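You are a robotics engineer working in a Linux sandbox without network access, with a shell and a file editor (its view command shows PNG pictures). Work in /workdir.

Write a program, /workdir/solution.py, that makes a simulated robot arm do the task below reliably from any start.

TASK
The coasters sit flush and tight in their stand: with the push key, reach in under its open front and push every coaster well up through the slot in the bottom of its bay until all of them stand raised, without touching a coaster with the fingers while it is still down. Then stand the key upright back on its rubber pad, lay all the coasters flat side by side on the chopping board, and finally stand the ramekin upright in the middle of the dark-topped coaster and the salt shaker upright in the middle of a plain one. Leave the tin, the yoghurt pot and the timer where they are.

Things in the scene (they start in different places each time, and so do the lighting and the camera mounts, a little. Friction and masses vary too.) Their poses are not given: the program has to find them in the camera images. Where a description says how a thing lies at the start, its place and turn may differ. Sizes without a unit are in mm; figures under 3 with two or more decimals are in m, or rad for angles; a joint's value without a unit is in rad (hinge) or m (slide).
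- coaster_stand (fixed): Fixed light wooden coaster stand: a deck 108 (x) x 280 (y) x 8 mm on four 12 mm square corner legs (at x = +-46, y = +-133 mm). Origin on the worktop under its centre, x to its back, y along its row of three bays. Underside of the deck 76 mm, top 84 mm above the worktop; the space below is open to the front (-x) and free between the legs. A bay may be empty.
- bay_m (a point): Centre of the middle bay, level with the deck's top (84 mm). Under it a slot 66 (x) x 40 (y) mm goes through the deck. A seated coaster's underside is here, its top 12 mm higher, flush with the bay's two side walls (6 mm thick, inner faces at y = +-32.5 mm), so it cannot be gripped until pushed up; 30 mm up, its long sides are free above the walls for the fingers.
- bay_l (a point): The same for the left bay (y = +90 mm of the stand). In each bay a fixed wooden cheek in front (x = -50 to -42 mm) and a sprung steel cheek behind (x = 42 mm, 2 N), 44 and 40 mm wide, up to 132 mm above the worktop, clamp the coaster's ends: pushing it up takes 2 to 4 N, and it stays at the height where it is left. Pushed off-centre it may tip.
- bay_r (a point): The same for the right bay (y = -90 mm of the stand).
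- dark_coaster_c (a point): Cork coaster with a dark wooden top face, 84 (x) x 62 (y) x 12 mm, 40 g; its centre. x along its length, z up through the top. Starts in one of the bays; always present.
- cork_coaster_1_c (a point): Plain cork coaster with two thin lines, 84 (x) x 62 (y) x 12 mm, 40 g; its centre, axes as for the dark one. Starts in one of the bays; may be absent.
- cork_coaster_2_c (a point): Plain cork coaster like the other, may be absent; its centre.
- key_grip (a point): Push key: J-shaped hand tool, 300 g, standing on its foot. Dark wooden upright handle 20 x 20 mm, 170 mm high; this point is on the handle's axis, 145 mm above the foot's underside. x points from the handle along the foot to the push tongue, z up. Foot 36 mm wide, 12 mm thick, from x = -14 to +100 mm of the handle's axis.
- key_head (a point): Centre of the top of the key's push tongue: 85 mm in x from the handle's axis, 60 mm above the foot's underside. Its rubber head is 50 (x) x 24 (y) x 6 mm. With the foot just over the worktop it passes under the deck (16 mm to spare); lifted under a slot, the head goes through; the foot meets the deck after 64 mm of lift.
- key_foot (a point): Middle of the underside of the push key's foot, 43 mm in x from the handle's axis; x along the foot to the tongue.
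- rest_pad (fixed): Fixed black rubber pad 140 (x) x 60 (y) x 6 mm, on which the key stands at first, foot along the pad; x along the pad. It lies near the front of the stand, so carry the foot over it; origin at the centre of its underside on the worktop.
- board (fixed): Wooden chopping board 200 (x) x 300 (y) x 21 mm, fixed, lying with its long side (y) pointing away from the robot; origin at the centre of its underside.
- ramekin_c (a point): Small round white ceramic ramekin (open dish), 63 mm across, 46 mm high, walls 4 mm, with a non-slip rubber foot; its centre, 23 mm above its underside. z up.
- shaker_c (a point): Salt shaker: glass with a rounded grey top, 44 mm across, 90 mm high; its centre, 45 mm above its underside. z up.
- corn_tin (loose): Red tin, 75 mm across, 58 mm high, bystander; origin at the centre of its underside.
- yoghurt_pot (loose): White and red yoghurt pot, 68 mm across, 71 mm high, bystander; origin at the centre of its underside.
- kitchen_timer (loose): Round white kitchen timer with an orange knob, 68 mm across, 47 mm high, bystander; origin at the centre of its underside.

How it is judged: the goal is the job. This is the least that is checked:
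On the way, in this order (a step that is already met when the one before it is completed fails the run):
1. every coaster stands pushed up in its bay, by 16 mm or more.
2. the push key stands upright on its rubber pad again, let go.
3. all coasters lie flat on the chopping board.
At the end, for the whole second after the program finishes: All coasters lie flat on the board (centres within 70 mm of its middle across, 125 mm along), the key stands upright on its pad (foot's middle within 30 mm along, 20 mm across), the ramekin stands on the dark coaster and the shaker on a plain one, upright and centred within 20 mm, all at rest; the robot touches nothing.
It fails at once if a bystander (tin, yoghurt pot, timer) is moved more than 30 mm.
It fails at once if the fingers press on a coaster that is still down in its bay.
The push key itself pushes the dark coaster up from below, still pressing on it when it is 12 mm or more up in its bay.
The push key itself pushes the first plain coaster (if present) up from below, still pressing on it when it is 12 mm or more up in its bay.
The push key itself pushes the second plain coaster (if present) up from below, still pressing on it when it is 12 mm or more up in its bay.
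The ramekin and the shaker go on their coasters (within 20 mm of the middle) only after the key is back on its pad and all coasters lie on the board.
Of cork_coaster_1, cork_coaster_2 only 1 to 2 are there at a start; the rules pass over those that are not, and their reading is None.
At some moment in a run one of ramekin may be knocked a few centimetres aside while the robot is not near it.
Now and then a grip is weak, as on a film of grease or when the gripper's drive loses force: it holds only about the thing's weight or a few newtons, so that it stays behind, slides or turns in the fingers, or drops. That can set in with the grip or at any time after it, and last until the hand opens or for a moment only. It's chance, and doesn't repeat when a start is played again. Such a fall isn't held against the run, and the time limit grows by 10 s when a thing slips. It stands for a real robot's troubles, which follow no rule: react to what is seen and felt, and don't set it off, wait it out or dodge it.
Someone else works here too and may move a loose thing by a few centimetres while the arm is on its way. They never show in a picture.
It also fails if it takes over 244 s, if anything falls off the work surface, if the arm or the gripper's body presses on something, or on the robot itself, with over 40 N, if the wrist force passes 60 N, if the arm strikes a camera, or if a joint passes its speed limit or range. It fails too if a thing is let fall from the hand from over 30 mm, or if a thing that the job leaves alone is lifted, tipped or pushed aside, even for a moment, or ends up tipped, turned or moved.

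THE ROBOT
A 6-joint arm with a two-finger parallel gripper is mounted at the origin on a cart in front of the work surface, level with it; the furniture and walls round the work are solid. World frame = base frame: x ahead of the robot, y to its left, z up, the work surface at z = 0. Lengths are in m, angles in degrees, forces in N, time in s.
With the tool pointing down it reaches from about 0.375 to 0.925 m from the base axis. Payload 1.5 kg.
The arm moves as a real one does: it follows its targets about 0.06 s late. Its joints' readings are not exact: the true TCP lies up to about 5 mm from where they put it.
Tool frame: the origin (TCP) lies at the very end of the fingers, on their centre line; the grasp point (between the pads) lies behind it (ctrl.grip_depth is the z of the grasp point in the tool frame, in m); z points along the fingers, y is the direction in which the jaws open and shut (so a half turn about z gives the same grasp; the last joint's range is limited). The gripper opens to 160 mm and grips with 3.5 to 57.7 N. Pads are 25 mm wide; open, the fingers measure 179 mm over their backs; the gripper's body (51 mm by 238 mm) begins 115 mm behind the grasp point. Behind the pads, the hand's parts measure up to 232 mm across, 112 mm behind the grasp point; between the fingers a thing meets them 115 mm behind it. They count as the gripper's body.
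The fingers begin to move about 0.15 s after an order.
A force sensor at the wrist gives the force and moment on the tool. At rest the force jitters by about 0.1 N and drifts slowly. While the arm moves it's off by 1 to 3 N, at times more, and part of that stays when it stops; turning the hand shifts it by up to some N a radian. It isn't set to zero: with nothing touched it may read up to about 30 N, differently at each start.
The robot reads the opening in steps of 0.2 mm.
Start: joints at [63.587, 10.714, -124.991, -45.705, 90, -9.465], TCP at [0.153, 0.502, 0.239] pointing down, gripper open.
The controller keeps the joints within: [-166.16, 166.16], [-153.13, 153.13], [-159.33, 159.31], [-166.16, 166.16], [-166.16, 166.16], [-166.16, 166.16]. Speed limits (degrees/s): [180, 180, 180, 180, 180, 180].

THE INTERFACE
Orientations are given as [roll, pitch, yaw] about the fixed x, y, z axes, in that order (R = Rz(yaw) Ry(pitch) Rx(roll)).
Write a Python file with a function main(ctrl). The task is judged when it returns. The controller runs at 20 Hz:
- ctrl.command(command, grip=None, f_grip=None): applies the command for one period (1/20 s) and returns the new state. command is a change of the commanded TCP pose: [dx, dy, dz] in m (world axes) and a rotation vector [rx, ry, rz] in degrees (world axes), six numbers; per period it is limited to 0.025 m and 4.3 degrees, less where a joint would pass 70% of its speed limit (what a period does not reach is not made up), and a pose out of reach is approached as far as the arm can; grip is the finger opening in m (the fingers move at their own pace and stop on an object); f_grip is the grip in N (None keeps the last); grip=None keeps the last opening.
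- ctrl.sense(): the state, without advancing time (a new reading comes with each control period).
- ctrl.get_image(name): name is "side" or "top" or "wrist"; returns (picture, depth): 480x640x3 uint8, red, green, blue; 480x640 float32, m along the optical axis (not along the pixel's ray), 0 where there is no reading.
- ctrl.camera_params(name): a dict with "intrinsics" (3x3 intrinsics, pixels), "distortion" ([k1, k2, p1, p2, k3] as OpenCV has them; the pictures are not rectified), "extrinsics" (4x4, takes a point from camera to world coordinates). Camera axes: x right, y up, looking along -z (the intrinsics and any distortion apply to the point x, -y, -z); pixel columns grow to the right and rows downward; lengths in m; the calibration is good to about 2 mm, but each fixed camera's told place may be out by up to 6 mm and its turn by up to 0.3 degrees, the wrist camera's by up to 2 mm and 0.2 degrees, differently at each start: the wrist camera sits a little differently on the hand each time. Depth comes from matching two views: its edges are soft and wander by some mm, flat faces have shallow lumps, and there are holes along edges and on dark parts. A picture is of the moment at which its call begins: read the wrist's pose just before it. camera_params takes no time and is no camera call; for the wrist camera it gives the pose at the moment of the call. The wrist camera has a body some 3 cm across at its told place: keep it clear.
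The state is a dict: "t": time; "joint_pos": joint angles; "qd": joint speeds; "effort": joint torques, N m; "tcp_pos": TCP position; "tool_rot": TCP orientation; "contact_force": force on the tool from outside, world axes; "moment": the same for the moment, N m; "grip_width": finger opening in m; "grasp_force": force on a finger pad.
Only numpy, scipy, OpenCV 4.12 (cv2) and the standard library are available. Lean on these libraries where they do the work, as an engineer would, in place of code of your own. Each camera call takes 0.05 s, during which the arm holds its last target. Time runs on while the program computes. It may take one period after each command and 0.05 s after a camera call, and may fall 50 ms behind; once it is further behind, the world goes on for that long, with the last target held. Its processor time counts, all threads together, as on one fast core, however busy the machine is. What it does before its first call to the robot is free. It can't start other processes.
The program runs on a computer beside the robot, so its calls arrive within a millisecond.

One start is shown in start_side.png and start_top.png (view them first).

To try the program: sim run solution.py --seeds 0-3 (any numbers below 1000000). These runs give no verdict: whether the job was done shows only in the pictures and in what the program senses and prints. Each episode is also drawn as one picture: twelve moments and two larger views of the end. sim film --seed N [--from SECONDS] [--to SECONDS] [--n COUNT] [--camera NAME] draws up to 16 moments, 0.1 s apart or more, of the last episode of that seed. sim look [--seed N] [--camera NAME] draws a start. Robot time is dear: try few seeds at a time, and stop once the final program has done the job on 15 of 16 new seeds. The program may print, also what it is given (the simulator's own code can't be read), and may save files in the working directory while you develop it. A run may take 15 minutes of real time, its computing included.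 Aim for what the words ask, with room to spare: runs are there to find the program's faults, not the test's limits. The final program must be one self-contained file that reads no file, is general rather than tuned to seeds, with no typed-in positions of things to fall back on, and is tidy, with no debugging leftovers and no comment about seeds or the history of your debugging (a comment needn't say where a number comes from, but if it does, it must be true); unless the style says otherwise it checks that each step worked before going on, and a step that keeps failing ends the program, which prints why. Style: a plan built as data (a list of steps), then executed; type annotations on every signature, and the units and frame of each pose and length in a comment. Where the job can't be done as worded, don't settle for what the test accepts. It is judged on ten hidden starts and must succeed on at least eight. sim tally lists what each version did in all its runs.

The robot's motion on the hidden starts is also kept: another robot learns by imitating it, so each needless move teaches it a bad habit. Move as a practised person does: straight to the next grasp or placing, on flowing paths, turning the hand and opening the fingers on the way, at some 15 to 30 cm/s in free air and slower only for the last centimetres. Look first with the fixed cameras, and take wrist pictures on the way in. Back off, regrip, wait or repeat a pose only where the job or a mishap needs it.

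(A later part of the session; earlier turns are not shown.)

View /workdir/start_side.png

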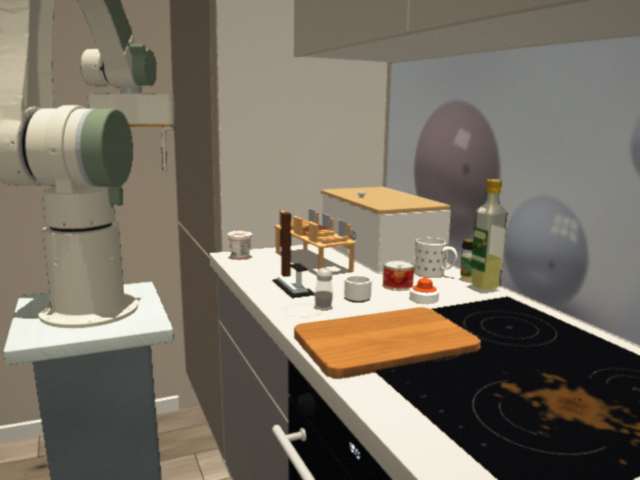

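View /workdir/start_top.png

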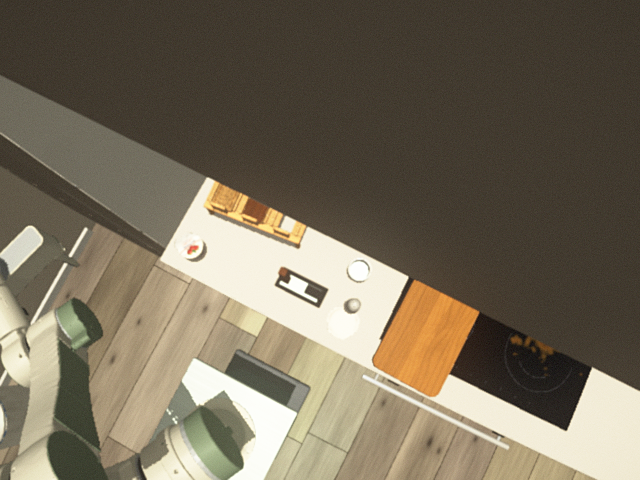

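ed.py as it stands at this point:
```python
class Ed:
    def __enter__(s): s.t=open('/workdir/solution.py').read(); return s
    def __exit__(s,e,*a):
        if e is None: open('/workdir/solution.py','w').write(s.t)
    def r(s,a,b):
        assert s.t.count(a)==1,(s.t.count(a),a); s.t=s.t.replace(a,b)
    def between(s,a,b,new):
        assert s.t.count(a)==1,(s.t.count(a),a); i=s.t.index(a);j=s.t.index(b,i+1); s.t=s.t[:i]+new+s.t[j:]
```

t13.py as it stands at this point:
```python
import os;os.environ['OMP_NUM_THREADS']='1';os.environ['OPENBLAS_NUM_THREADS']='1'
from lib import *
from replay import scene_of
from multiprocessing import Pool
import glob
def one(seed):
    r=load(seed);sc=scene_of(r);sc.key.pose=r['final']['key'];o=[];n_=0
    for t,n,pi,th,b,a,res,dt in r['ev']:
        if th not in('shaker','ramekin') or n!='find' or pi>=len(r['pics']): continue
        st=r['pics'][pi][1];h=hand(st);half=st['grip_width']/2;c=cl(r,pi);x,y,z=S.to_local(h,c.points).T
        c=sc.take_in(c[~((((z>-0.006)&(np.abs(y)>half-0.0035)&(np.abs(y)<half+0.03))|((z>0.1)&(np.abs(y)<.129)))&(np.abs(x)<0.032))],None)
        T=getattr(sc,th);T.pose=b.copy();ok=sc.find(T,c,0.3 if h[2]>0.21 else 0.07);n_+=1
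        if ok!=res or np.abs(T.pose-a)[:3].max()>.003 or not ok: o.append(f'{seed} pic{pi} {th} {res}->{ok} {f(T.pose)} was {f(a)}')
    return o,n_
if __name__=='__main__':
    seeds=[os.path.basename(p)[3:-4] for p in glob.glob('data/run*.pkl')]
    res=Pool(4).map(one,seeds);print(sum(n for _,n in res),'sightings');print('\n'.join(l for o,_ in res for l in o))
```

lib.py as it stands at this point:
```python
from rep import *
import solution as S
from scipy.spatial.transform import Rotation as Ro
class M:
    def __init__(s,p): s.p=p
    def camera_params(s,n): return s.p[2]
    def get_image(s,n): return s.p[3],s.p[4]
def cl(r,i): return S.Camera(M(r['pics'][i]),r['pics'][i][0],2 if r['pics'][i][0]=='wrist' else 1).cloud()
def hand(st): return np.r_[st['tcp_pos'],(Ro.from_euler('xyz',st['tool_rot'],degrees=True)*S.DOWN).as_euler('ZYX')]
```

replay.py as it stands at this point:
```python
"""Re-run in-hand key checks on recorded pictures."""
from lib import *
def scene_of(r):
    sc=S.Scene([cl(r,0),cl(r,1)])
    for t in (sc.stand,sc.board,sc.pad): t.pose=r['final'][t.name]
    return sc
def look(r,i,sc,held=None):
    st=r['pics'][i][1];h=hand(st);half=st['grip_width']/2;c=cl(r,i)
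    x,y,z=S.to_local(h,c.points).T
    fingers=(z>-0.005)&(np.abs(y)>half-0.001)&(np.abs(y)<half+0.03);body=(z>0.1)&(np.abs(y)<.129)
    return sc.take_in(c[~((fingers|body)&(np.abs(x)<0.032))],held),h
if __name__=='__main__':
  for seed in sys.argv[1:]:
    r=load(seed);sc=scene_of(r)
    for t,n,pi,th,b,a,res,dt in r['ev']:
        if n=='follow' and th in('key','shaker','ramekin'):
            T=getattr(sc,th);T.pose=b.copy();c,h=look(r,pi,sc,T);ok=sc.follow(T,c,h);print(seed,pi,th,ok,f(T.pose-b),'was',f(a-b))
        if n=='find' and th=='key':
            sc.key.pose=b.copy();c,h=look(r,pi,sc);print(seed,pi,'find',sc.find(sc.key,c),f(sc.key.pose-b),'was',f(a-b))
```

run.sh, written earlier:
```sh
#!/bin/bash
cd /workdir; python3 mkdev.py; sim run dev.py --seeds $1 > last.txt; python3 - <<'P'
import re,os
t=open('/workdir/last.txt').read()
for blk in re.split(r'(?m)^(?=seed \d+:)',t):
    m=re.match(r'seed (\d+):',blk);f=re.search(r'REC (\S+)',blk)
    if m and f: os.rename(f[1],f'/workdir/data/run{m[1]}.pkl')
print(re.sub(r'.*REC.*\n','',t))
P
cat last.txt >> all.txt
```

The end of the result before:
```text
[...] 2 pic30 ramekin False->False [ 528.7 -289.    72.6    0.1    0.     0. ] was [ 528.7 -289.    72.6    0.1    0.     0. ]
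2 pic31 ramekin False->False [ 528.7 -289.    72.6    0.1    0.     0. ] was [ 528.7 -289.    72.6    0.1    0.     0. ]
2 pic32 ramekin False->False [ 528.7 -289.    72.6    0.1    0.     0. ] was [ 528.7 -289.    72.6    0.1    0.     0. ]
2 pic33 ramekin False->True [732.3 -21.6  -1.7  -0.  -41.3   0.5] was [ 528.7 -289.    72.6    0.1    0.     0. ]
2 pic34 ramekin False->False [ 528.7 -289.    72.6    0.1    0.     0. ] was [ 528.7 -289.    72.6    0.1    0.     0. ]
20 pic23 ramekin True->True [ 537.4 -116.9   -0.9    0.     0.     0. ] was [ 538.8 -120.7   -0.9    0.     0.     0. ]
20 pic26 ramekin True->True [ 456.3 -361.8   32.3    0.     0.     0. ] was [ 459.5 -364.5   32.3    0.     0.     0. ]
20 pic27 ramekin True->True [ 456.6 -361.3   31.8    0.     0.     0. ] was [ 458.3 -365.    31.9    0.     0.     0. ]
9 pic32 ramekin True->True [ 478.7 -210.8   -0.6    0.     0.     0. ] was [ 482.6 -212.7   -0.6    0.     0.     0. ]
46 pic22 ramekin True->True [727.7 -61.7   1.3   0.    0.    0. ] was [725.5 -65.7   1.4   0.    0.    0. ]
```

```bash
cd /workdir && python3 - <<'E'
import sys;sys.path.insert(0,'/workdir')
from ed import Ed
with Ed() as e:
    e.r("                if more > 1.1 * support:\n                    pose, support = leaning","                if more > 1.1 * support and tilt(leaning) < 0.5:\n                    pose, support = leaning")
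    e.r("support > max(60, 0.6 * len(points), best * len(points)):","support > max(60, 0.72 * len(points), best * len(points)):")
E
python3 t13.py | grep -v "True->True" | cut -c1-140; awk 'length>100{print FILENAME":"FNR": "length}' solution.py; ./run.sh 64,87,98,76
```

```text
191 sightings
64 pic4 ramekin False->True [510.7 -15.4  -1.9   0.    0.    0. ] was [510.4 -14.9  -2.1   0.    0.    0. ]
64 pic11 ramekin False->False [723.6 -77.3   7.    0.    0.    0. ] was [723.6 -77.3   7.    0.    0.    0. ]
0 pic32 ramekin False->False [ 512.9 -343.4   33.7    0.     0.     0. ] was [ 512.9 -343.4   33.7    0.     0.     0. ]
2 pic30 ramekin False->False [ 528.7 -289.    72.6    0.1    0.     0. ] was [ 528.7 -289.    72.6    0.1    0.     0. ]
2 pic31 ramekin False->False [ 528.7 -289.    72.6    0.1    0.     0. ] was [ 528.7 -289.    72.6    0.1    0.     0. ]
2 pic32 ramekin False->False [ 528.7 -289.    72.6    0.1    0.     0. ] was [ 528.7 -289.    72.6    0.1    0.     0. ]
2 pic33 ramekin False->True [719.1 -20.8  -2.    0.    0.    0. ] was [ 528.7 -289.    72.6    0.1    0.     0. ]
2 pic34 ramekin False->False [ 528.7 -289.    72.6    0.1    0.     0. ] was [ 528.7 -289.    72.6    0.1    0.     0. ]
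seed 64: ran (44.26 s, 0.66 s of it while the program computed)
  peaks (forces smoothed over 0.04 s; joint_speed as a share of its limit): {'wrist_N': 11.67, 'joint_speed': 0.55}; upsets: ['ramekin was moved 25 mm at 2.7 s']
  printed:
       0.0 s  survey the stand on the way to the key
       2.5 s  clear the key's way
       7.5 s  push up the plain coaster from bay 3
      13.1 s  push up the dark coaster
      15.8 s  stand the key on its pad
      18.7 s  lay the dark coaster on the board
      24.3 s  lay the plain coaster from bay 3 on the board
      31.3 s  stand the shaker on the plain coaster from bay 3
      36.6 s  stand the ramekin on the dark coaster
      41.7 s  inspect the result
      42.5 s  done
seed 87: ran (42.5 s, 0.95 s of it while the program computed)
  peaks (forces smoothed over 0.04 s; joint_speed as a share of its limit): {'wrist_N': 9.68, 'joint_speed': 0.44}; upsets: ['ramekin was moved 30 mm at 3.7 s']
  printed:
       0.0 s  survey the stand on the way to the key
       2.9 s  push up the plain coaster from bay 3
       8.5 s  push up the dark coaster
      11.2 s  stand the key on its pad
      15.1 s  lay the dark coaster on the board
      20.5 s  lay the plain coaster from bay 3 on the board
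      27.9 s  stand the shaker on the plain coaster from bay 3
      34.5 s  stand the ramekin on the dark coaster
      39.9 s  inspect the result
      40.6 s  done
seed 98: ran (46.87 s, 0.77 s of it while the program computed)
  peaks (forces smoothed over 0.04 s; joint_speed as a share of its limit): {'wrist_N': 6.8, 'joint_speed': 0.55}; upsets: ['ramekin was moved 30 mm at 11.7 s']
  printed:
       0.0 s  survey the stand on the way to the key
       2.3 s  push up the dark coaster
       4.2 s  mishap: the grip on the key has gone slack
       5.8 s  push up the dark coaster
       8.2 s  push up the plain coaster from bay 2
      10.4 s  push up the plain coaster from bay 1
      12.7 s  stand the key on its pad
      15.7 s  lay the plain coaster from bay 1 on the board
      21.0 s  lay the plain coaster from bay 2 on the board
      27.2 s  lay the dark coaster on the board
      33.8 s  stand the shaker on the plain coaster from bay 1
      39.3 s  stand the ramekin on the dark coaster
      44.2 s  inspect the result
      44.9 s  done
seed 76: ran (48.09 s, 0.84 s of it while the program computed)
  peaks (forces smoothed over 0.04 s; joint_speed as a share of its limit): {'wrist_N': 8.31, 'joint_speed': 0.51}; upsets: ['ramekin knocked at 9.9 s', 'ramekin was moved 20 mm at 18.5 s']
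  printed:
       0.0 s  survey the stand on the way to the key
       2.6 s  push up the plain coaster from bay 3
       7.1 s  push up the plain coaster from bay 2
       9.4 s  push up the dark coaster
      11.6 s  stand the key on its pad
      15.2 s  lay the dark coaster on the board
      20.6 s  lay the plain coaster from bay 2 on the board
      27.6 s  lay the plain coaster from bay 3 on the board
      35.6 s  stand the shaker on the plain coaster from bay 2
      40.9 s  stand the ramekin on the dark coaster
      45.6 s  inspect the result
      46.4 s  done
seed 64 drawn, picture: /workdir/pics/film_156_64.png
seed 76 drawn, picture: /workdir/pics/film_156_76.png
seed 87 drawn, picture: /workdir/pics/film_156_87.png
seed 98 drawn, picture: /workdir/pics/film_156_98.png
4 run
```

```bash
cd /workdir && python3 rep.py 87 0 41 | grep -v "slip\|find_coaster\|follow" | cut -c1-150
```

View /workdir/m.png

View /workdir/pics/film_156_64.png

```text
  2.85 find    pic2   key                      [413.1 -70.9   2.6 -90.7   0.    0. ] d [-1.8  6.7 -4.8  1.6  0.   0. ] True 40ms
  3.50 find    pic3   key                      [413.2 -71.1   3.2 -91.7   0.    0. ] d [ 0.1 -0.1  0.6 -1.   0.   0. ] True 32ms
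  8.55 find    pic5   plain coaster from bay 3 [507.2 233.4 115.6   0.1   0.2  -0.1] d [-1.6 -2.8 34.3 -0.3  0.2 -0.1] True 15ms
 11.30 find    pic7   dark coaster             [508.5  53.9 116.4  -0.4   0.1  -0.2] d [-1.7 -2.2 35.1 -0.8  0.1 -0.2] True 8ms
 15.05 find    pic9   key                      [416.  -62.4   4.  -92.7   0.    0. ] d [-0.6  2.3  0.9 -0.1 -0.   0. ] True 44ms
 16.50 find    pic10  dark coaster             [511.   54.9 116.9  -0.1   0.3  -0.1] d [2.6 1.  0.5 0.3 0.2 0.1] True 10ms
 20.50 find    pic13  dark coaster             [ 455.4 -358.6   19.3   -6.2    0.1    0.1] d [-1.2  1.2 -0.2 -0.   0.3  0.2] True 10ms
 23.20 find    pic14  plain coaster from bay 3 [510.1 235.2 116.4   0.5   0.2  -0.1] d [2.9 1.8 0.8 0.4 0.  0. ] True 8ms
 27.95 find    pic17  plain coaster from bay 3 [ 559.5 -370.8   18.5   -6.6    0.     0.1] d [-0.1  1.1 -0.6 -0.3  0.2  0.2] True 10ms
 29.60 find    pic18  shaker                   [520.1 -66.7  -2.8   0.    0.    0. ] d [-1.9  1.3 -0.7  0.   0.   0. ] True 18ms
 30.60 find    pic19  shaker                   [520.8 -67.1  -2.7   0.    0.    0. ] d [ 0.7 -0.3  0.1  0.   0.   0. ] True 37ms
 34.50 find    pic22  shaker                   [ 561.6 -371.1   29.9    0.     0.     0. ] d [ 1.6 -0.4 -0.1 -0.1 -0.  -0. ] True 95ms
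 36.30 find    pic23  ramekin                  [ 600.4 -134.4   -2.4    0.     0.     0. ] d [-1.6  1.6  0.2  0.   0.   0. ] True 21ms
 39.85 find    pic26  ramekin                  [ 458.  -359.    30.7    0.     0.     0. ] d [ 1.   0.4 -0.1 -0.1 -0.  -0. ] True 79ms
 40.65 find    pic27  shaker                   [ 561.  -370.5   29.9    0.     0.     0. ] d [-0.7  0.6 -0.1  0.   0.   0. ] True 77ms
 40.65 find    pic27  ramekin                  [ 458.1 -358.6   30.5    0.     0.     0. ] d [ 0.1  0.5 -0.2  0.   0.   0. ] True 49ms
```

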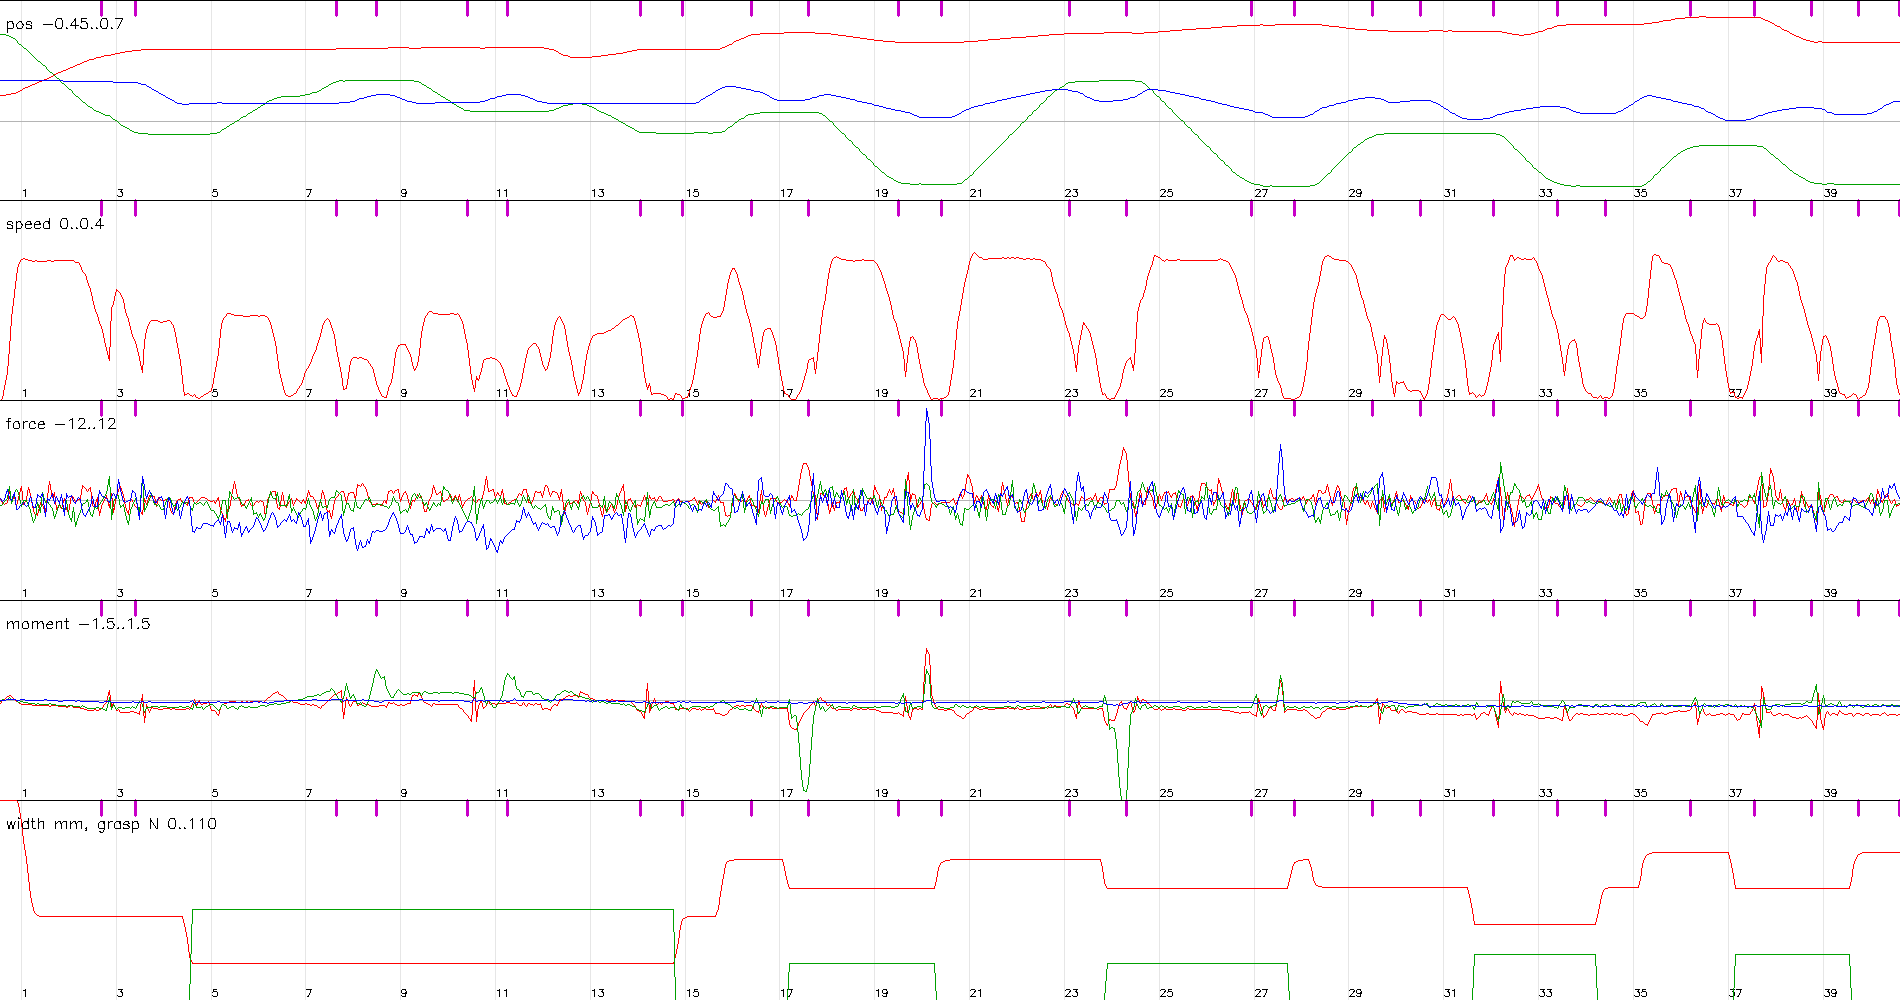

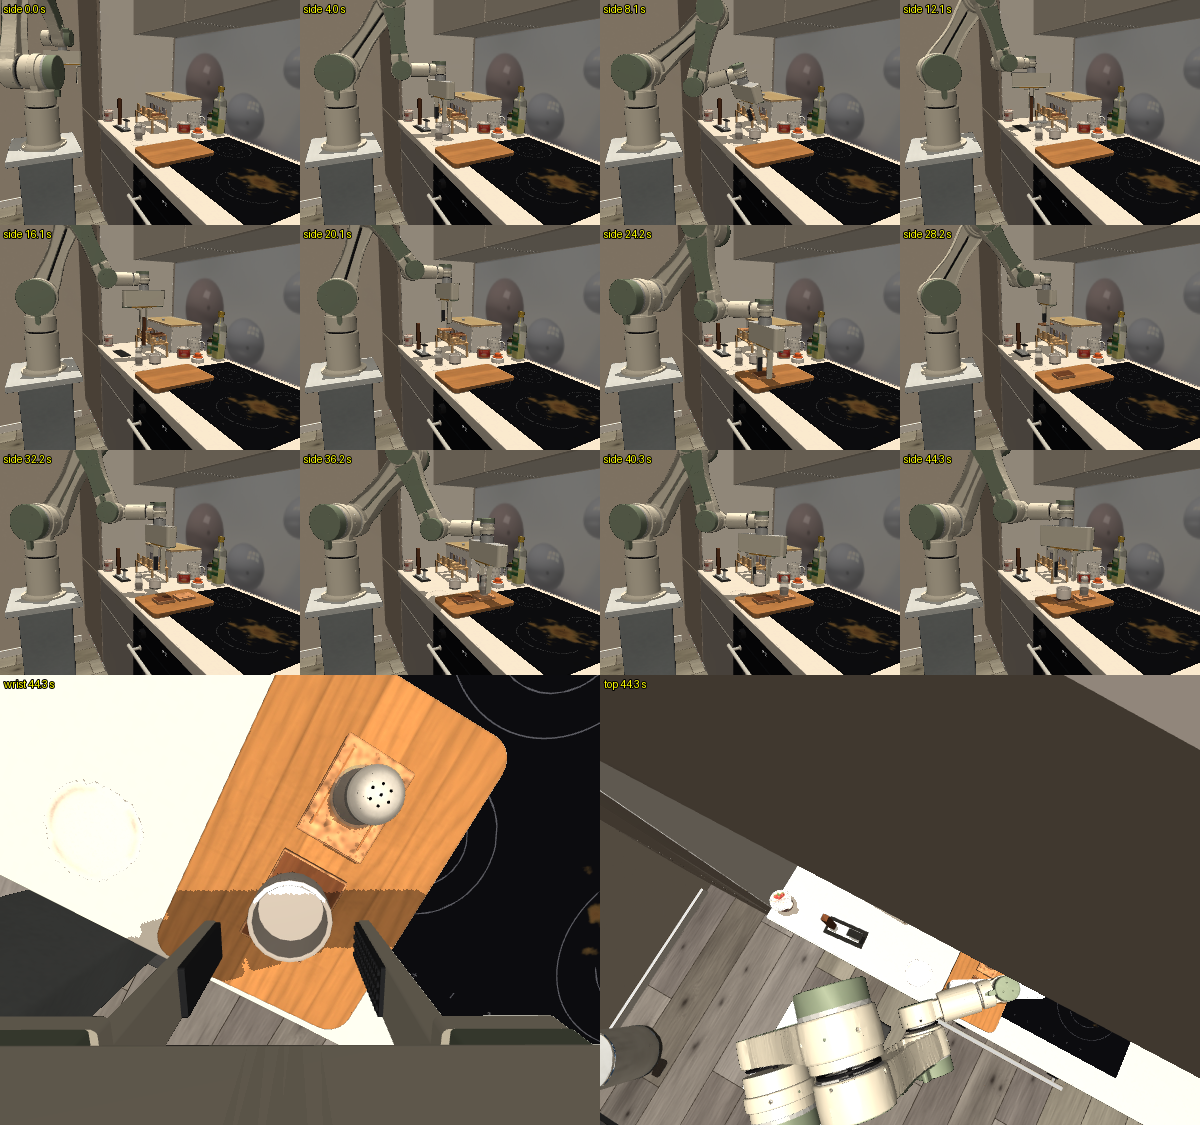

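```bash
cd /workdir && python3 - <<'E'
import ast,re
s=open('/workdir/solution.py').read();t=ast.parse(s)
names=set()
for n in ast.walk(t):
    if isinstance(n,(ast.FunctionDef,ast.ClassDef)): names.add(n.name)
    if isinstance(n,ast.Name) and isinstance(n.ctx,ast.Store): names.add(n.id)
    if isinstance(n,ast.Attribute) and isinstance(n.ctx,ast.Store): names.add(n.attr)
    if isinstance(n,ast.alias): names.add(n.asname or n.name)
    if isinstance(n,ast.Lambda): print('lambda',n.lineno)
    if isinstance(n,ast.FunctionDef):
        if n.returns is None or any(a.annotation is None for a in n.args.args if a.arg!='self'): print('annot',n.name)
        used={x.id for x in ast.walk(n) if isinstance(x,ast.Name) and isinstance(x.ctx,ast.Load)}
        st={x.id for x in ast.walk(n) if isinstance(x,ast.Name) and isinstance(x.ctx,ast.Store)}|{a.arg for a in n.args.args}
        if st-used-{'_','self'}: print('unused',n.name,st-used-{'_','self'})
print([n for n in names if len(re.findall(r'\b'+n+r'\b',s))<2], max(map(len,s.splitlines())), len(s.splitlines()))
E
sed -n 545,830p solution.py
```

```text
['annotations', 'main', '__getitem__', '__len__'] 100 1734


def spot_round(shape: Turned, heights: Array, allowed: Array) -> tuple[float, Array]:
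    """Score (1 at best) and world xy (m) of the best match in a map of heights over its support."""
    span = np.arange(-12, 13) * CELL  # m from the thing's axis
    radius = np.hypot(span[:, None], span)
    crest = shape.outline[shape.outline[:, 1] > shape.high[2] - 0.002, 0]  # m, radii of its top
    column, row, columns, rows = cv2.boundingRect(allowed.view(np.uint8))
    share = np.pad(np.maximum(heights, 0) / shape.high[2], 12)[row:row + rows + 24,
                                                               column:column + columns + 24]
    filled = np.minimum(share, 1)
    thick = cv2.dilate(filled, np.ones((3, 3))) if crest.min() > 0 else filled  # a rim shows thin
    zones = [((radius > crest.min() - 0.002) & (radius < crest.max() + 0.002),
              thick - 3 * np.maximum(share - 1.12, 0)),
             (radius < crest.min() - 0.012, -filled),
             ((radius > shape.radius + 0.007) & (radius < shape.radius + 0.015), -filled)]
    score = sum(fftconvolve(value, zone / zone.sum(), "valid")
                for zone, value in zones if zone.any())
    score[~allowed[row:row + rows, column:column + columns]] = -np.inf
    best = np.unravel_index(np.argmax(score), score.shape)
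    return float(score[best]), MAP_ORIGIN + (np.array(best) + [row, column] + 0.5) * CELL


class Scene:
    """What the cameras have shown: the furniture, a height map and the poses of the things."""

    def __init__(self, clouds: Sequence[Cloud]) -> None:
        """Take in the first look of the fixed cameras, the better view last."""
        self.floor = 0.0  # m, world z of the worktop as the wrist camera sees it
        self.heights = np.zeros(MAP_SHAPE)  # m over the worktop
        self.stand, self.board = Thing("stand", STAND), Thing("board", BOARD)
        self.key, self.pad = Thing("key", KEY), Thing("pad", PAD)
        self.ramekin, self.shaker = Thing("ramekin", RAMEKIN), Thing("shaker", SHAKER)
        self.coasters: list[Coaster] = []
        self.dark_from = np.inf  # the redness that parts the dark top from cork in this light
        self.measure_furniture(np.vstack([cloud.points for cloud in clouds]))
        clouds = [self.on_worktop(cloud) for cloud in clouds]
        for cloud in clouds:
            cloud.points[:, 2] -= self.worktop_height(cloud)
            self.update_map(cloud)
        both = Cloud(np.vstack([c.points for c in clouds]), np.vstack([c.colours for c in clouds]))
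        self.find_board(both)
        if not self.find_key(both, 0):
            raise Mishap("the key is not to be seen")
        self.find_stand(both[~self.shows(self.key, both, 0.012)])
        # The thin handle trails false points; the wrist camera will map the ground round it.
        self.heights[footprint(self.key.pose, np.zeros(3), np.zeros(3), 0.06)] = 0

    def measure_furniture(self, points: Array) -> None:
        """Measure the worktop's edge, the cabinet on its left and the cupboard over it."""
        x, y, z = points[(points[:, 0] > 0.3) & (points[:, 0] < 0.85)].T  # m, clear of the robot
        self.edge = np.percentile(x[np.abs(z) < 0.015], 0.3)  # m, world x of the worktop's edge
        self.wall = np.median(y[(z > 0.25) & (z < 0.45) & (x > self.edge + 0.05) & (y > 0)
                                & (x < 0.7)])  # m, world y of the cabinet's side
        over = (z > MAP_TOP) & (y < self.wall - 0.05) & (x > self.edge + 0.05)
        self.cupboard = np.percentile([x[over], z[over]], 3, axis=1)  # m, world x, z of its corner

    def on_worktop(self, cloud: Cloud) -> Cloud:
        """The points on and over the worktop, without the furniture."""
        x, y, z = cloud.points.T
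        return cloud[(x > self.edge - 0.01) & (x < 0.95) & (y < self.wall - 0.012)
                     & (y > MAP_ORIGIN[1]) & (z < MAP_TOP)]

    def worktop_height(self, cloud: Cloud) -> float:
        """World z (m) of the bare worktop in a cloud."""
        low = cloud.between(-0.015, 0.012)
        bare = low.points[low.colours[:, 2] > 60, 2]
        return float(np.median(bare)) if len(bare) > 500 else self.floor

    def update_map(self, cloud: Cloud) -> None:
        """Raise the height map where the cloud shows more, lower it where it shows the ground."""
        seen = cloud.heights(self.floor)
        np.copyto(self.heights, seen, where=(seen > -1) & ((seen < 0.04) | (seen > self.heights)))

    def take_in(self, cloud: Cloud, carried: Thing | None) -> Cloud:
        """Bring the map up to date with a wrist cloud; gives its points over the worktop."""
        x, y, z = cloud.points.T
        side = y[(np.abs(y - self.wall) < 0.015) & (z > 0.085) & (x > self.edge + 0.03)]
        if len(side) > 300:
            self.wall = float(np.median(side))
        cloud = self.on_worktop(cloud)
        self.floor = self.worktop_height(cloud)
        self.update_map(cloud if carried is None else cloud[~self.shows(carried, cloud, 0.02)])
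        cloud = cloud.between(self.floor + 0.0035, MAP_TOP)
        self.refine_board(cloud)
        return cloud

    @staticmethod
    def shows(thing: Thing, cloud: Cloud, gap: float) -> Array:
        """Which points lie within `gap` (m) of a thing."""
        local = to_local(thing.pose, cloud.points)
        near = np.all((local > thing.shape.low - gap) & (local < thing.shape.high + gap), axis=1)
        near[near] = thing.shape.distance(local[near]) < gap
        return near

    def without_others(self, cloud: Cloud, thing: Thing) -> Cloud:
        """The points that the stand, the board, the pad and the coasters do not explain."""
        for other in (self.board, self.pad, self.stand, *self.coasters):
            if other is not thing and other.pose is not None:
                cloud = cloud[~self.shows(other, cloud, 0.004)]
        return cloud

    def refine_board(self, cloud: Cloud) -> None:
        """Shift the board so that it covers all that the cloud shows of its top."""
        top = cloud.between(self.floor + BOARD.high[2] - 0.003, self.floor + BOARD.high[2] + 0.003)
        local = to_local(self.board.pose, top.points[top.woody()])
        local = local[np.all(np.abs(local[:, :2]) < BOARD.high[:2] + 0.025, axis=1)]
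        if len(local) > 1500:
            low, middle, high = np.percentile(local, [0.2, 50, 99.8], axis=0)
            x, y, _ = np.maximum(high - BOARD.high, 0) + np.minimum(low - BOARD.low, 0)
            self.board.pose = compose(self.board.pose, pose_at(x, y, middle[2] - BOARD.high[2]))

    def find_board(self, cloud: Cloud) -> None:
        """Find the board: the largest wooden face at its height."""
        level = cloud.between(0.015, 0.028)
        wood = level[level.woody()]
        seen = (wood.heights(0) > 0).view(np.uint8)
        solid = cv2.morphologyEx(seen, cv2.MORPH_CLOSE, np.ones((3, 3)))
        solid = cv2.morphologyEx(solid, cv2.MORPH_OPEN, np.ones((11, 11)))  # without stray points
        for clump in wood[solid[cells(wood.points)] > 0].clumps(3):
            centre, heading, sides = rectangle(clump.points)
            if np.allclose(sides, 2 * BOARD.high[:2], atol=0.05):
                self.board.pose = pose_at(*centre, 0, heading)
                return
        raise Mishap("the board is not to be seen")

    def find_stand(self, cloud: Cloud) -> None:
        """Find the stand: the wood at its deck's height, near where it was seen before."""
        level = cloud.between(0.07, 0.14)
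        clumps = level[level.woody()].clumps(6)
        if not clumps or len(clumps[0]) < 300:
            raise Mishap("the stand is not to be seen")
        points = clumps[0].points
        if self.stand.pose is None:
            centre, heading, _ = rectangle(points)
            self.stand.pose = pose_at(*centre, 0, half_turn(heading + np.pi / 2))
        self.stand.pose[2] = self.floor
        shifts = lattice(np.arange(-3, 4) * 0.007, np.arange(-5, 6) * 0.008, [0],
                         np.radians([-4, 0, 4]), [0], [0])  # changes of its pose
        guess = best_guess(STAND, points, self.stand.pose + shifts)
        guess, _ = fit(STAND, points[::len(points) // 1000 + 1], guess, LEVEL)
        x, y, z = np.abs(to_local(guess, level.points)).T  # m, stand's frame
        edges = level.points[(x < 0.064) & (y < 0.148) & ((x > 0.047) | (y > 0.133) | (z > 0.104))]
        # The fit may have laid the outer face of a cheek on the inner one, so try either side.
        shifts = lattice(np.arange(-4, 5) * 0.002, [0], [0], np.radians([-1.5, 0, 1.5]), [0], [0])
        guess = best_guess(STAND, edges, guess + shifts)
        self.stand.pose, _ = fit(STAND, edges[::len(edges) // 1400 + 1], guess, UPRIGHT)

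    def find_key(self, cloud: Cloud, radius: float) -> bool:
        """Find the standing key within `radius` (m) of where it was: its handle by its colour and
        by standing alone, then where its foot points.
        """
        level = cloud.between(self.floor + 0.142, self.floor + 0.19)
        handle = level[level.reddish()]
        if self.key.pose is not None:
            handle = handle.around(self.key.pose, radius + 0.015)
        red, tall = ((part.heights(self.floor) > 0).astype(np.float32) for part in (handle, level))
        crowd = cv2.blur(tall, (22, 22)) - cv2.blur(tall, (11, 11)) / 4
        best = np.unravel_index(np.argmax(cv2.blur(red, (6, 6)) - 5 * crowd), MAP_SHAPE)
        handle = handle.around(MAP_ORIGIN + np.array(best) * CELL, 0.02)
        if len(handle) < 15:
            return False
        centre = np.mean(np.percentile(handle.points[:, :2], [5, 95], axis=0), axis=0)
        base = np.clip(np.percentile(handle.points[:, 2], 90) - KEY.high[2],
                       self.floor, self.floor + PAD.high[2])  # m, world z of its foot
        near = self.without_others(cloud.around(centre, 0.125).between(base + 0.006, MAP_TOP),
                                   self.key)
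        steel = near.points[~near.woody()]
        yaws = np.arange(-np.pi, np.pi, 0.1)
        if self.key.pose is not None:  # the deck may hide its foot, and it has not turned far
            yaws = self.key.pose[3] + yaws[np.abs(yaws) < np.pi / 4]
        telling = np.r_[steel[::len(steel) // 150 + 1], handle.points[::len(handle) // 50 + 1]]
        guess = best_guess(KEY, telling, np.array([pose_at(*centre, base, yaw) for yaw in yaws]))
        pose, support = fit(KEY, near.points, guess, UPRIGHT)
        if support < 60:
            return False
        self.key.pose = pose
        return True

    def find_pad(self, cloud: Cloud) -> None:
        """Find the black pad under the key; where it does not show whole, go by the key's foot."""
        foot = raised(compose(self.key.pose, KEY_FOOT), -PAD.high[2])
        low = cloud.around(foot, 0.13).between(-1, self.floor + 0.009)
        black = low.points[low.colours.max(1) < 85]
        if self.pad.pose is None:
            self.pad.pose = foot
        if len(black) < 100:
            return
        shifts = lattice(np.arange(-4, 5) * 0.008, np.arange(-4, 5) * 0.006, [0],
                         np.radians(np.arange(-15, 16, 5)), [0], [0])  # poses in the foot's frame
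        guess = best_guess(PAD, black, compose(foot, shifts))
        black = black[PAD.distance(to_local(guess, black)) < 0.008]
        centre, heading, sides = rectangle(black)
        if np.allclose(sides, 2 * PAD.high[:2], atol=0.009):
            self.pad.pose = pose_at(*centre, np.median(black[:, 2]) - PAD.high[2],
                                    foot[3] + half_turn(heading - foot[3]))

    def find_seated_coasters(self, cloud: Cloud) -> None:
        """See which bays hold a coaster and which of them is the dark one."""
        x, y, z = to_local(self.stand.pose, cloud.points).T  # m, stand's frame
        tops = {bay: cloud[(np.abs(x) < 0.03) & (np.abs(y - bay) < 0.016)
                           & (np.abs(z - WALL_TOP) < 0.005)] for bay in BAYS}
        redness = {bay: top.redness() for bay, top in tops.items() if len(top) > 60}
        if len(redness) < 2:
            raise Mishap("fewer than two coasters are to be seen in the stand")
        self.dark_from = np.average(sorted(redness.values())[-2:], weights=(0.7, 0.3))
        for bay in redness:
            dark = redness[bay] > self.dark_from
            name = "dark coaster" if dark else f"plain coaster from bay {BAYS.index(bay) + 1}"
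            seat = compose(self.stand.pose, pose_at(0, bay, DECK_TOP))
            self.coasters.append(Coaster(name, COASTER, seat, bay=bay, dark=dark))

    def find_coaster(self, coaster: Coaster, cloud: Cloud, radius: float,
                     eye: Array | None = None) -> bool:
        """Find a coaster within `radius` (m) of where it was; for `eye` see coaster_pose."""
        near = cloud.around(coaster.pose, radius + 0.055)
        near = self.without_others(near[near.woody()], coaster)
        poses = [coaster_pose(clump.points, coaster.pose[3], eye)
                 for clump in near.clumps() if len(clump) > 100]
        poses = [pose for pose in poses if pose is not None]
        if poses:
            coaster.pose = poses[np.argmin([np.hypot(*(p - coaster.pose)[:2]) for p in poses])]
        return bool(poses)

    def spots(self, thing: Thing, heights: Array, radius: float) -> list[Array]:
        """Rough poses of a standing round thing in a height map, one for each surface that it may
        be on, within `radius` (m) of where it was.
        """
        allowed = ~(footprint(self.stand.pose, STAND.low, STAND.high, 0.006)
                    | footprint(self.key.pose, KEY.low, KEY.high))
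        heights = heights * allowed
        surfaces = [(0.0, ~footprint(self.board.pose, BOARD.low, BOARD.high, -0.01))]  # m, cells
        if thing.pose is not None:
            allowed &= footprint(levelled(thing.pose), np.zeros(3), np.zeros(3), radius)
            board = footprint(self.board.pose, BOARD.low, BOARD.high, 0.035)
            surfaces += [(BOARD.high[2], board), (BOARD.high[2] + COASTER.high[2], board)]
        matches = [(*spot_round(thing.shape, heights - level, allowed & area), level)
                   for level, area in surfaces if (allowed & area).any()]
        least = 0.38 if thing.pose is None else 0.2  # a first guess needs the better score
        return [pose_at(*xy, self.floor + level) for score, xy, level in matches if score > least]

    def blocker(self) -> Thing | None:
        """The ramekin or the shaker, if it stands where the key has yet to go under a bay."""
        lanes = np.zeros(MAP_SHAPE, bool)
        for coaster in self.coasters:
            if not coaster.pushed:
                key = compose(self.stand.pose, pose_at(-KEY_HEAD[0], coaster.bay))
                lanes |= footprint(key, KEY.low, KEY.high, 0.004)
        lanes &= ~(footprint(self.stand.pose, STAND.low, STAND.high, 0.012)
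                   | footprint(self.key.pose, KEY.low, KEY.high, 0.012))
        if np.count_nonzero(self.heights[lanes] > 0.025) > 1:
            for thing in (self.ramekin, self.shaker):
                for pose in self.spots(thing, self.heights, 0.15)[:1]:
                    if (lanes & footprint(pose, thing.shape.low, thing.shape.high)).any():
                        thing.pose = pose
                        return thing
        return None

    def find_round(self, thing: Thing, cloud: Cloud, radius: float) -> bool:
        """Find the standing ramekin or shaker within `radius` (m) of where it was."""
        best, steps = 0.0, np.arange(-3, 4) * 0.002  # m
        shifts = lattice(steps, steps, [0], [0], [0], [0])
        for guess in self.spots(thing, cloud.heights(self.floor), radius):
            near = cloud.around(guess, thing.shape.radius + 0.008)
            near = near[~near.woody() & ~self.shows(self.stand, near, 0.004)]
            near = near.between(self.floor + 0.008, MAP_TOP)
            points = near.points[::len(near) // 600 + 1]
            if len(points) < 60:
                continue
            # The fit may lay the outer face of a wall on the inner one, so try either side.
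            start = best_guess(thing.shape, points, guess + shifts)
            pose, support = fit(thing.shape, points, start, POSITION)
            if thing is self.ramekin and 0 < support < 0.9 * len(points):
                leaning, more = fit(thing.shape, points, pose, LEANING)
                if more > 1.1 * support and tilt(leaning) < 0.5:
                    pose, support = leaning, more
            grounded = abs(pose[2] - guess[2]) < 0.006 or tilt(pose) > 0.1
            if grounded and support > max(60, 0.72 * len(points), best * len(points)):
                best, thing.pose = support / len(points), pose
            if best > 0.9:
                break
        return best > 0

    def find(self, thing: Thing, cloud: Cloud, radius: float = 0.07) -> bool:
        """Find a loose thing that is not in the hand within `radius` (m) of where it was."""
        if thing is self.key:
```

```bash
cd /workdir && cat > t19.py <<'E'
from lib import *
from replay import look
import glob,os
for p in sorted(glob.glob('data/run*.pkl')):
    seed=os.path.basename(p)[3:-4];r=pickle.load(open(p,'rb'))
    r['pics']=[q if q[3].ndim==3 else (*q[:3],cv2.imdecode(q[3],-1),cv2.imdecode(q[4],-1).astype(np.float32)/1e4) for q in r['pics'][:3]]
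    c=cl(r,2);x,y,z=S.to_local(r['final']['stand'],c.points).T
    print(seed,[int(np.sum((abs(x)<.03)&(abs(y-b)<.016)&(abs(z-S.WALL_TOP)<.005))) for b in S.BAYS],end='; ')
E
python3 t19.py; cp solution.py v12.py; echo; sim run solution.py --seeds 2000-2003
```

```text
0 [634, 664, 686]; 1 [568, 554, 550]; 10 [742, 763, 0]; 1003 [544, 565, 0]; 11 [773, 763, 752]; 12 [723, 739, 776]; 13 [764, 777, 758]; 2 [757, 751, 759]; 20 [689, 693, 0]; 22 [788, 777, 0]; 3 [761, 743, 756]; 30 [0, 558, 548]; 32 [559, 560, 572]; 36 [0, 550, 567]; 37 [743, 746, 735]; 39 [639, 658, 685]; 4 [730, 595, 459]; 46 [766, 776, 0]; 5 [691, 0, 748]; 56 [0, 759, 757]; 57 [556, 571, 598]; 6 [0, 765, 771]; 64 [755, 0, 737]; 66 [739, 753, 756]; 7 [707, 600, 491]; 74 [763, 0, 771]; 76 [753, 757, 783]; 8 [621, 610, 619]; 87 [723, 0, 738]; 9 [762, 764, 764]; 98 [727, 745, 753]; 
seed 2000: ran (43.68 s, 0.33 s of it while the program computed)
  peaks (forces smoothed over 0.04 s; joint_speed as a share of its limit): {'wrist_N': 7.25, 'joint_speed': 0.52}; upsets: ['ramekin was moved 18 mm at 3.1 s', 'ramekin knocked at 20.0 s']
  printed:
       0.0 s  survey the stand on the way to the key
       2.7 s  push up the plain coaster from bay 3
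       8.5 s  push up the dark coaster
      11.2 s  stand the key on its pad
      15.2 s  lay the dark coaster on the board
      21.0 s  lay the plain coaster from bay 3 on the board
      29.3 s  stand the shaker on the plain coaster from bay 3
      34.2 s  stand the ramekin on the dark coaster
      41.6 s  inspect the result
      42.3 s  done
seed 2001: ran (41.88 s, 0.33 s of it while the program computed)
  peaks (forces smoothed over 0.04 s; joint_speed as a share of its limit): {'wrist_N': 9.87, 'joint_speed': 0.47}
  printed:
       0.0 s  survey the stand on the way to the key
       2.6 s  push up the dark coaster
       6.7 s  push up the plain coaster from bay 1
       9.5 s  stand the key on its pad
      12.7 s  lay the plain coaster from bay 1 on the board
      18.4 s  lay the dark coaster on the board
      26.6 s  stand the shaker on the plain coaster from bay 1
      32.3 s  stand the ramekin on the dark coaster
      35.3 s  mishap: the grip on the ramekin has gone slack
      37.2 s  stand the ramekin on the dark coaster
      39.8 s  inspect the result
      40.5 s  done
seed 2002: ran (36.68 s, 0.38 s of it while the program computed)
  peaks (forces smoothed over 0.04 s; joint_speed as a share of its limit): {'wrist_N': 9.0, 'joint_speed': 0.49}
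  printed:
       0.0 s  survey the stand on the way to the key
       2.6 s  push up the dark coaster
       6.9 s  push up the plain coaster from bay 1
       9.1 s  stand the key on its pad
      12.5 s  lay the plain coaster from bay 1 on the board
      18.0 s  lay the dark coaster on the board
      24.4 s  stand the shaker on the plain coaster from bay 1
      29.1 s  stand the ramekin on the dark coaster
      34.6 s  inspect the result
      35.3 s  done
seed 2003: stopped at 47.33 s: the arm or the gripper's body pressed on something with over 40 N (arm wrist1 on worktop_c0) (47.33 s, 0.32 s of it while the program computed)
  peaks (forces smoothed over 0.04 s; joint_speed as a share of its limit): {'wrist_N': 9.27, 'joint_speed': 0.43}
  printed:
       0.0 s  survey the stand on the way to the key
       2.6 s  push up the dark coaster
       6.8 s  push up the plain coaster from bay 2
       9.0 s  stand the key on its pad
      12.1 s  lay the plain coaster from bay 2 on the board
      18.1 s  lay the dark coaster on the board
      25.5 s  stand the shaker on the plain coaster from bay 2
      31.0 s  stand the ramekin on the dark coaster
      35.2 s  mishap: the dark coaster no longer lies where it should
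      35.4 s  lay the dark coaster on the board
seed 2000 drawn, picture: /workdir/pics/film_160_2000.png
seed 2001 drawn, picture: /workdir/pics/film_160_2001.png
seed 2002 drawn, picture: /workdir/pics/film_160_2002.png
seed 2003 drawn, picture: /workdir/pics/film_160_2003.png
4 run
```

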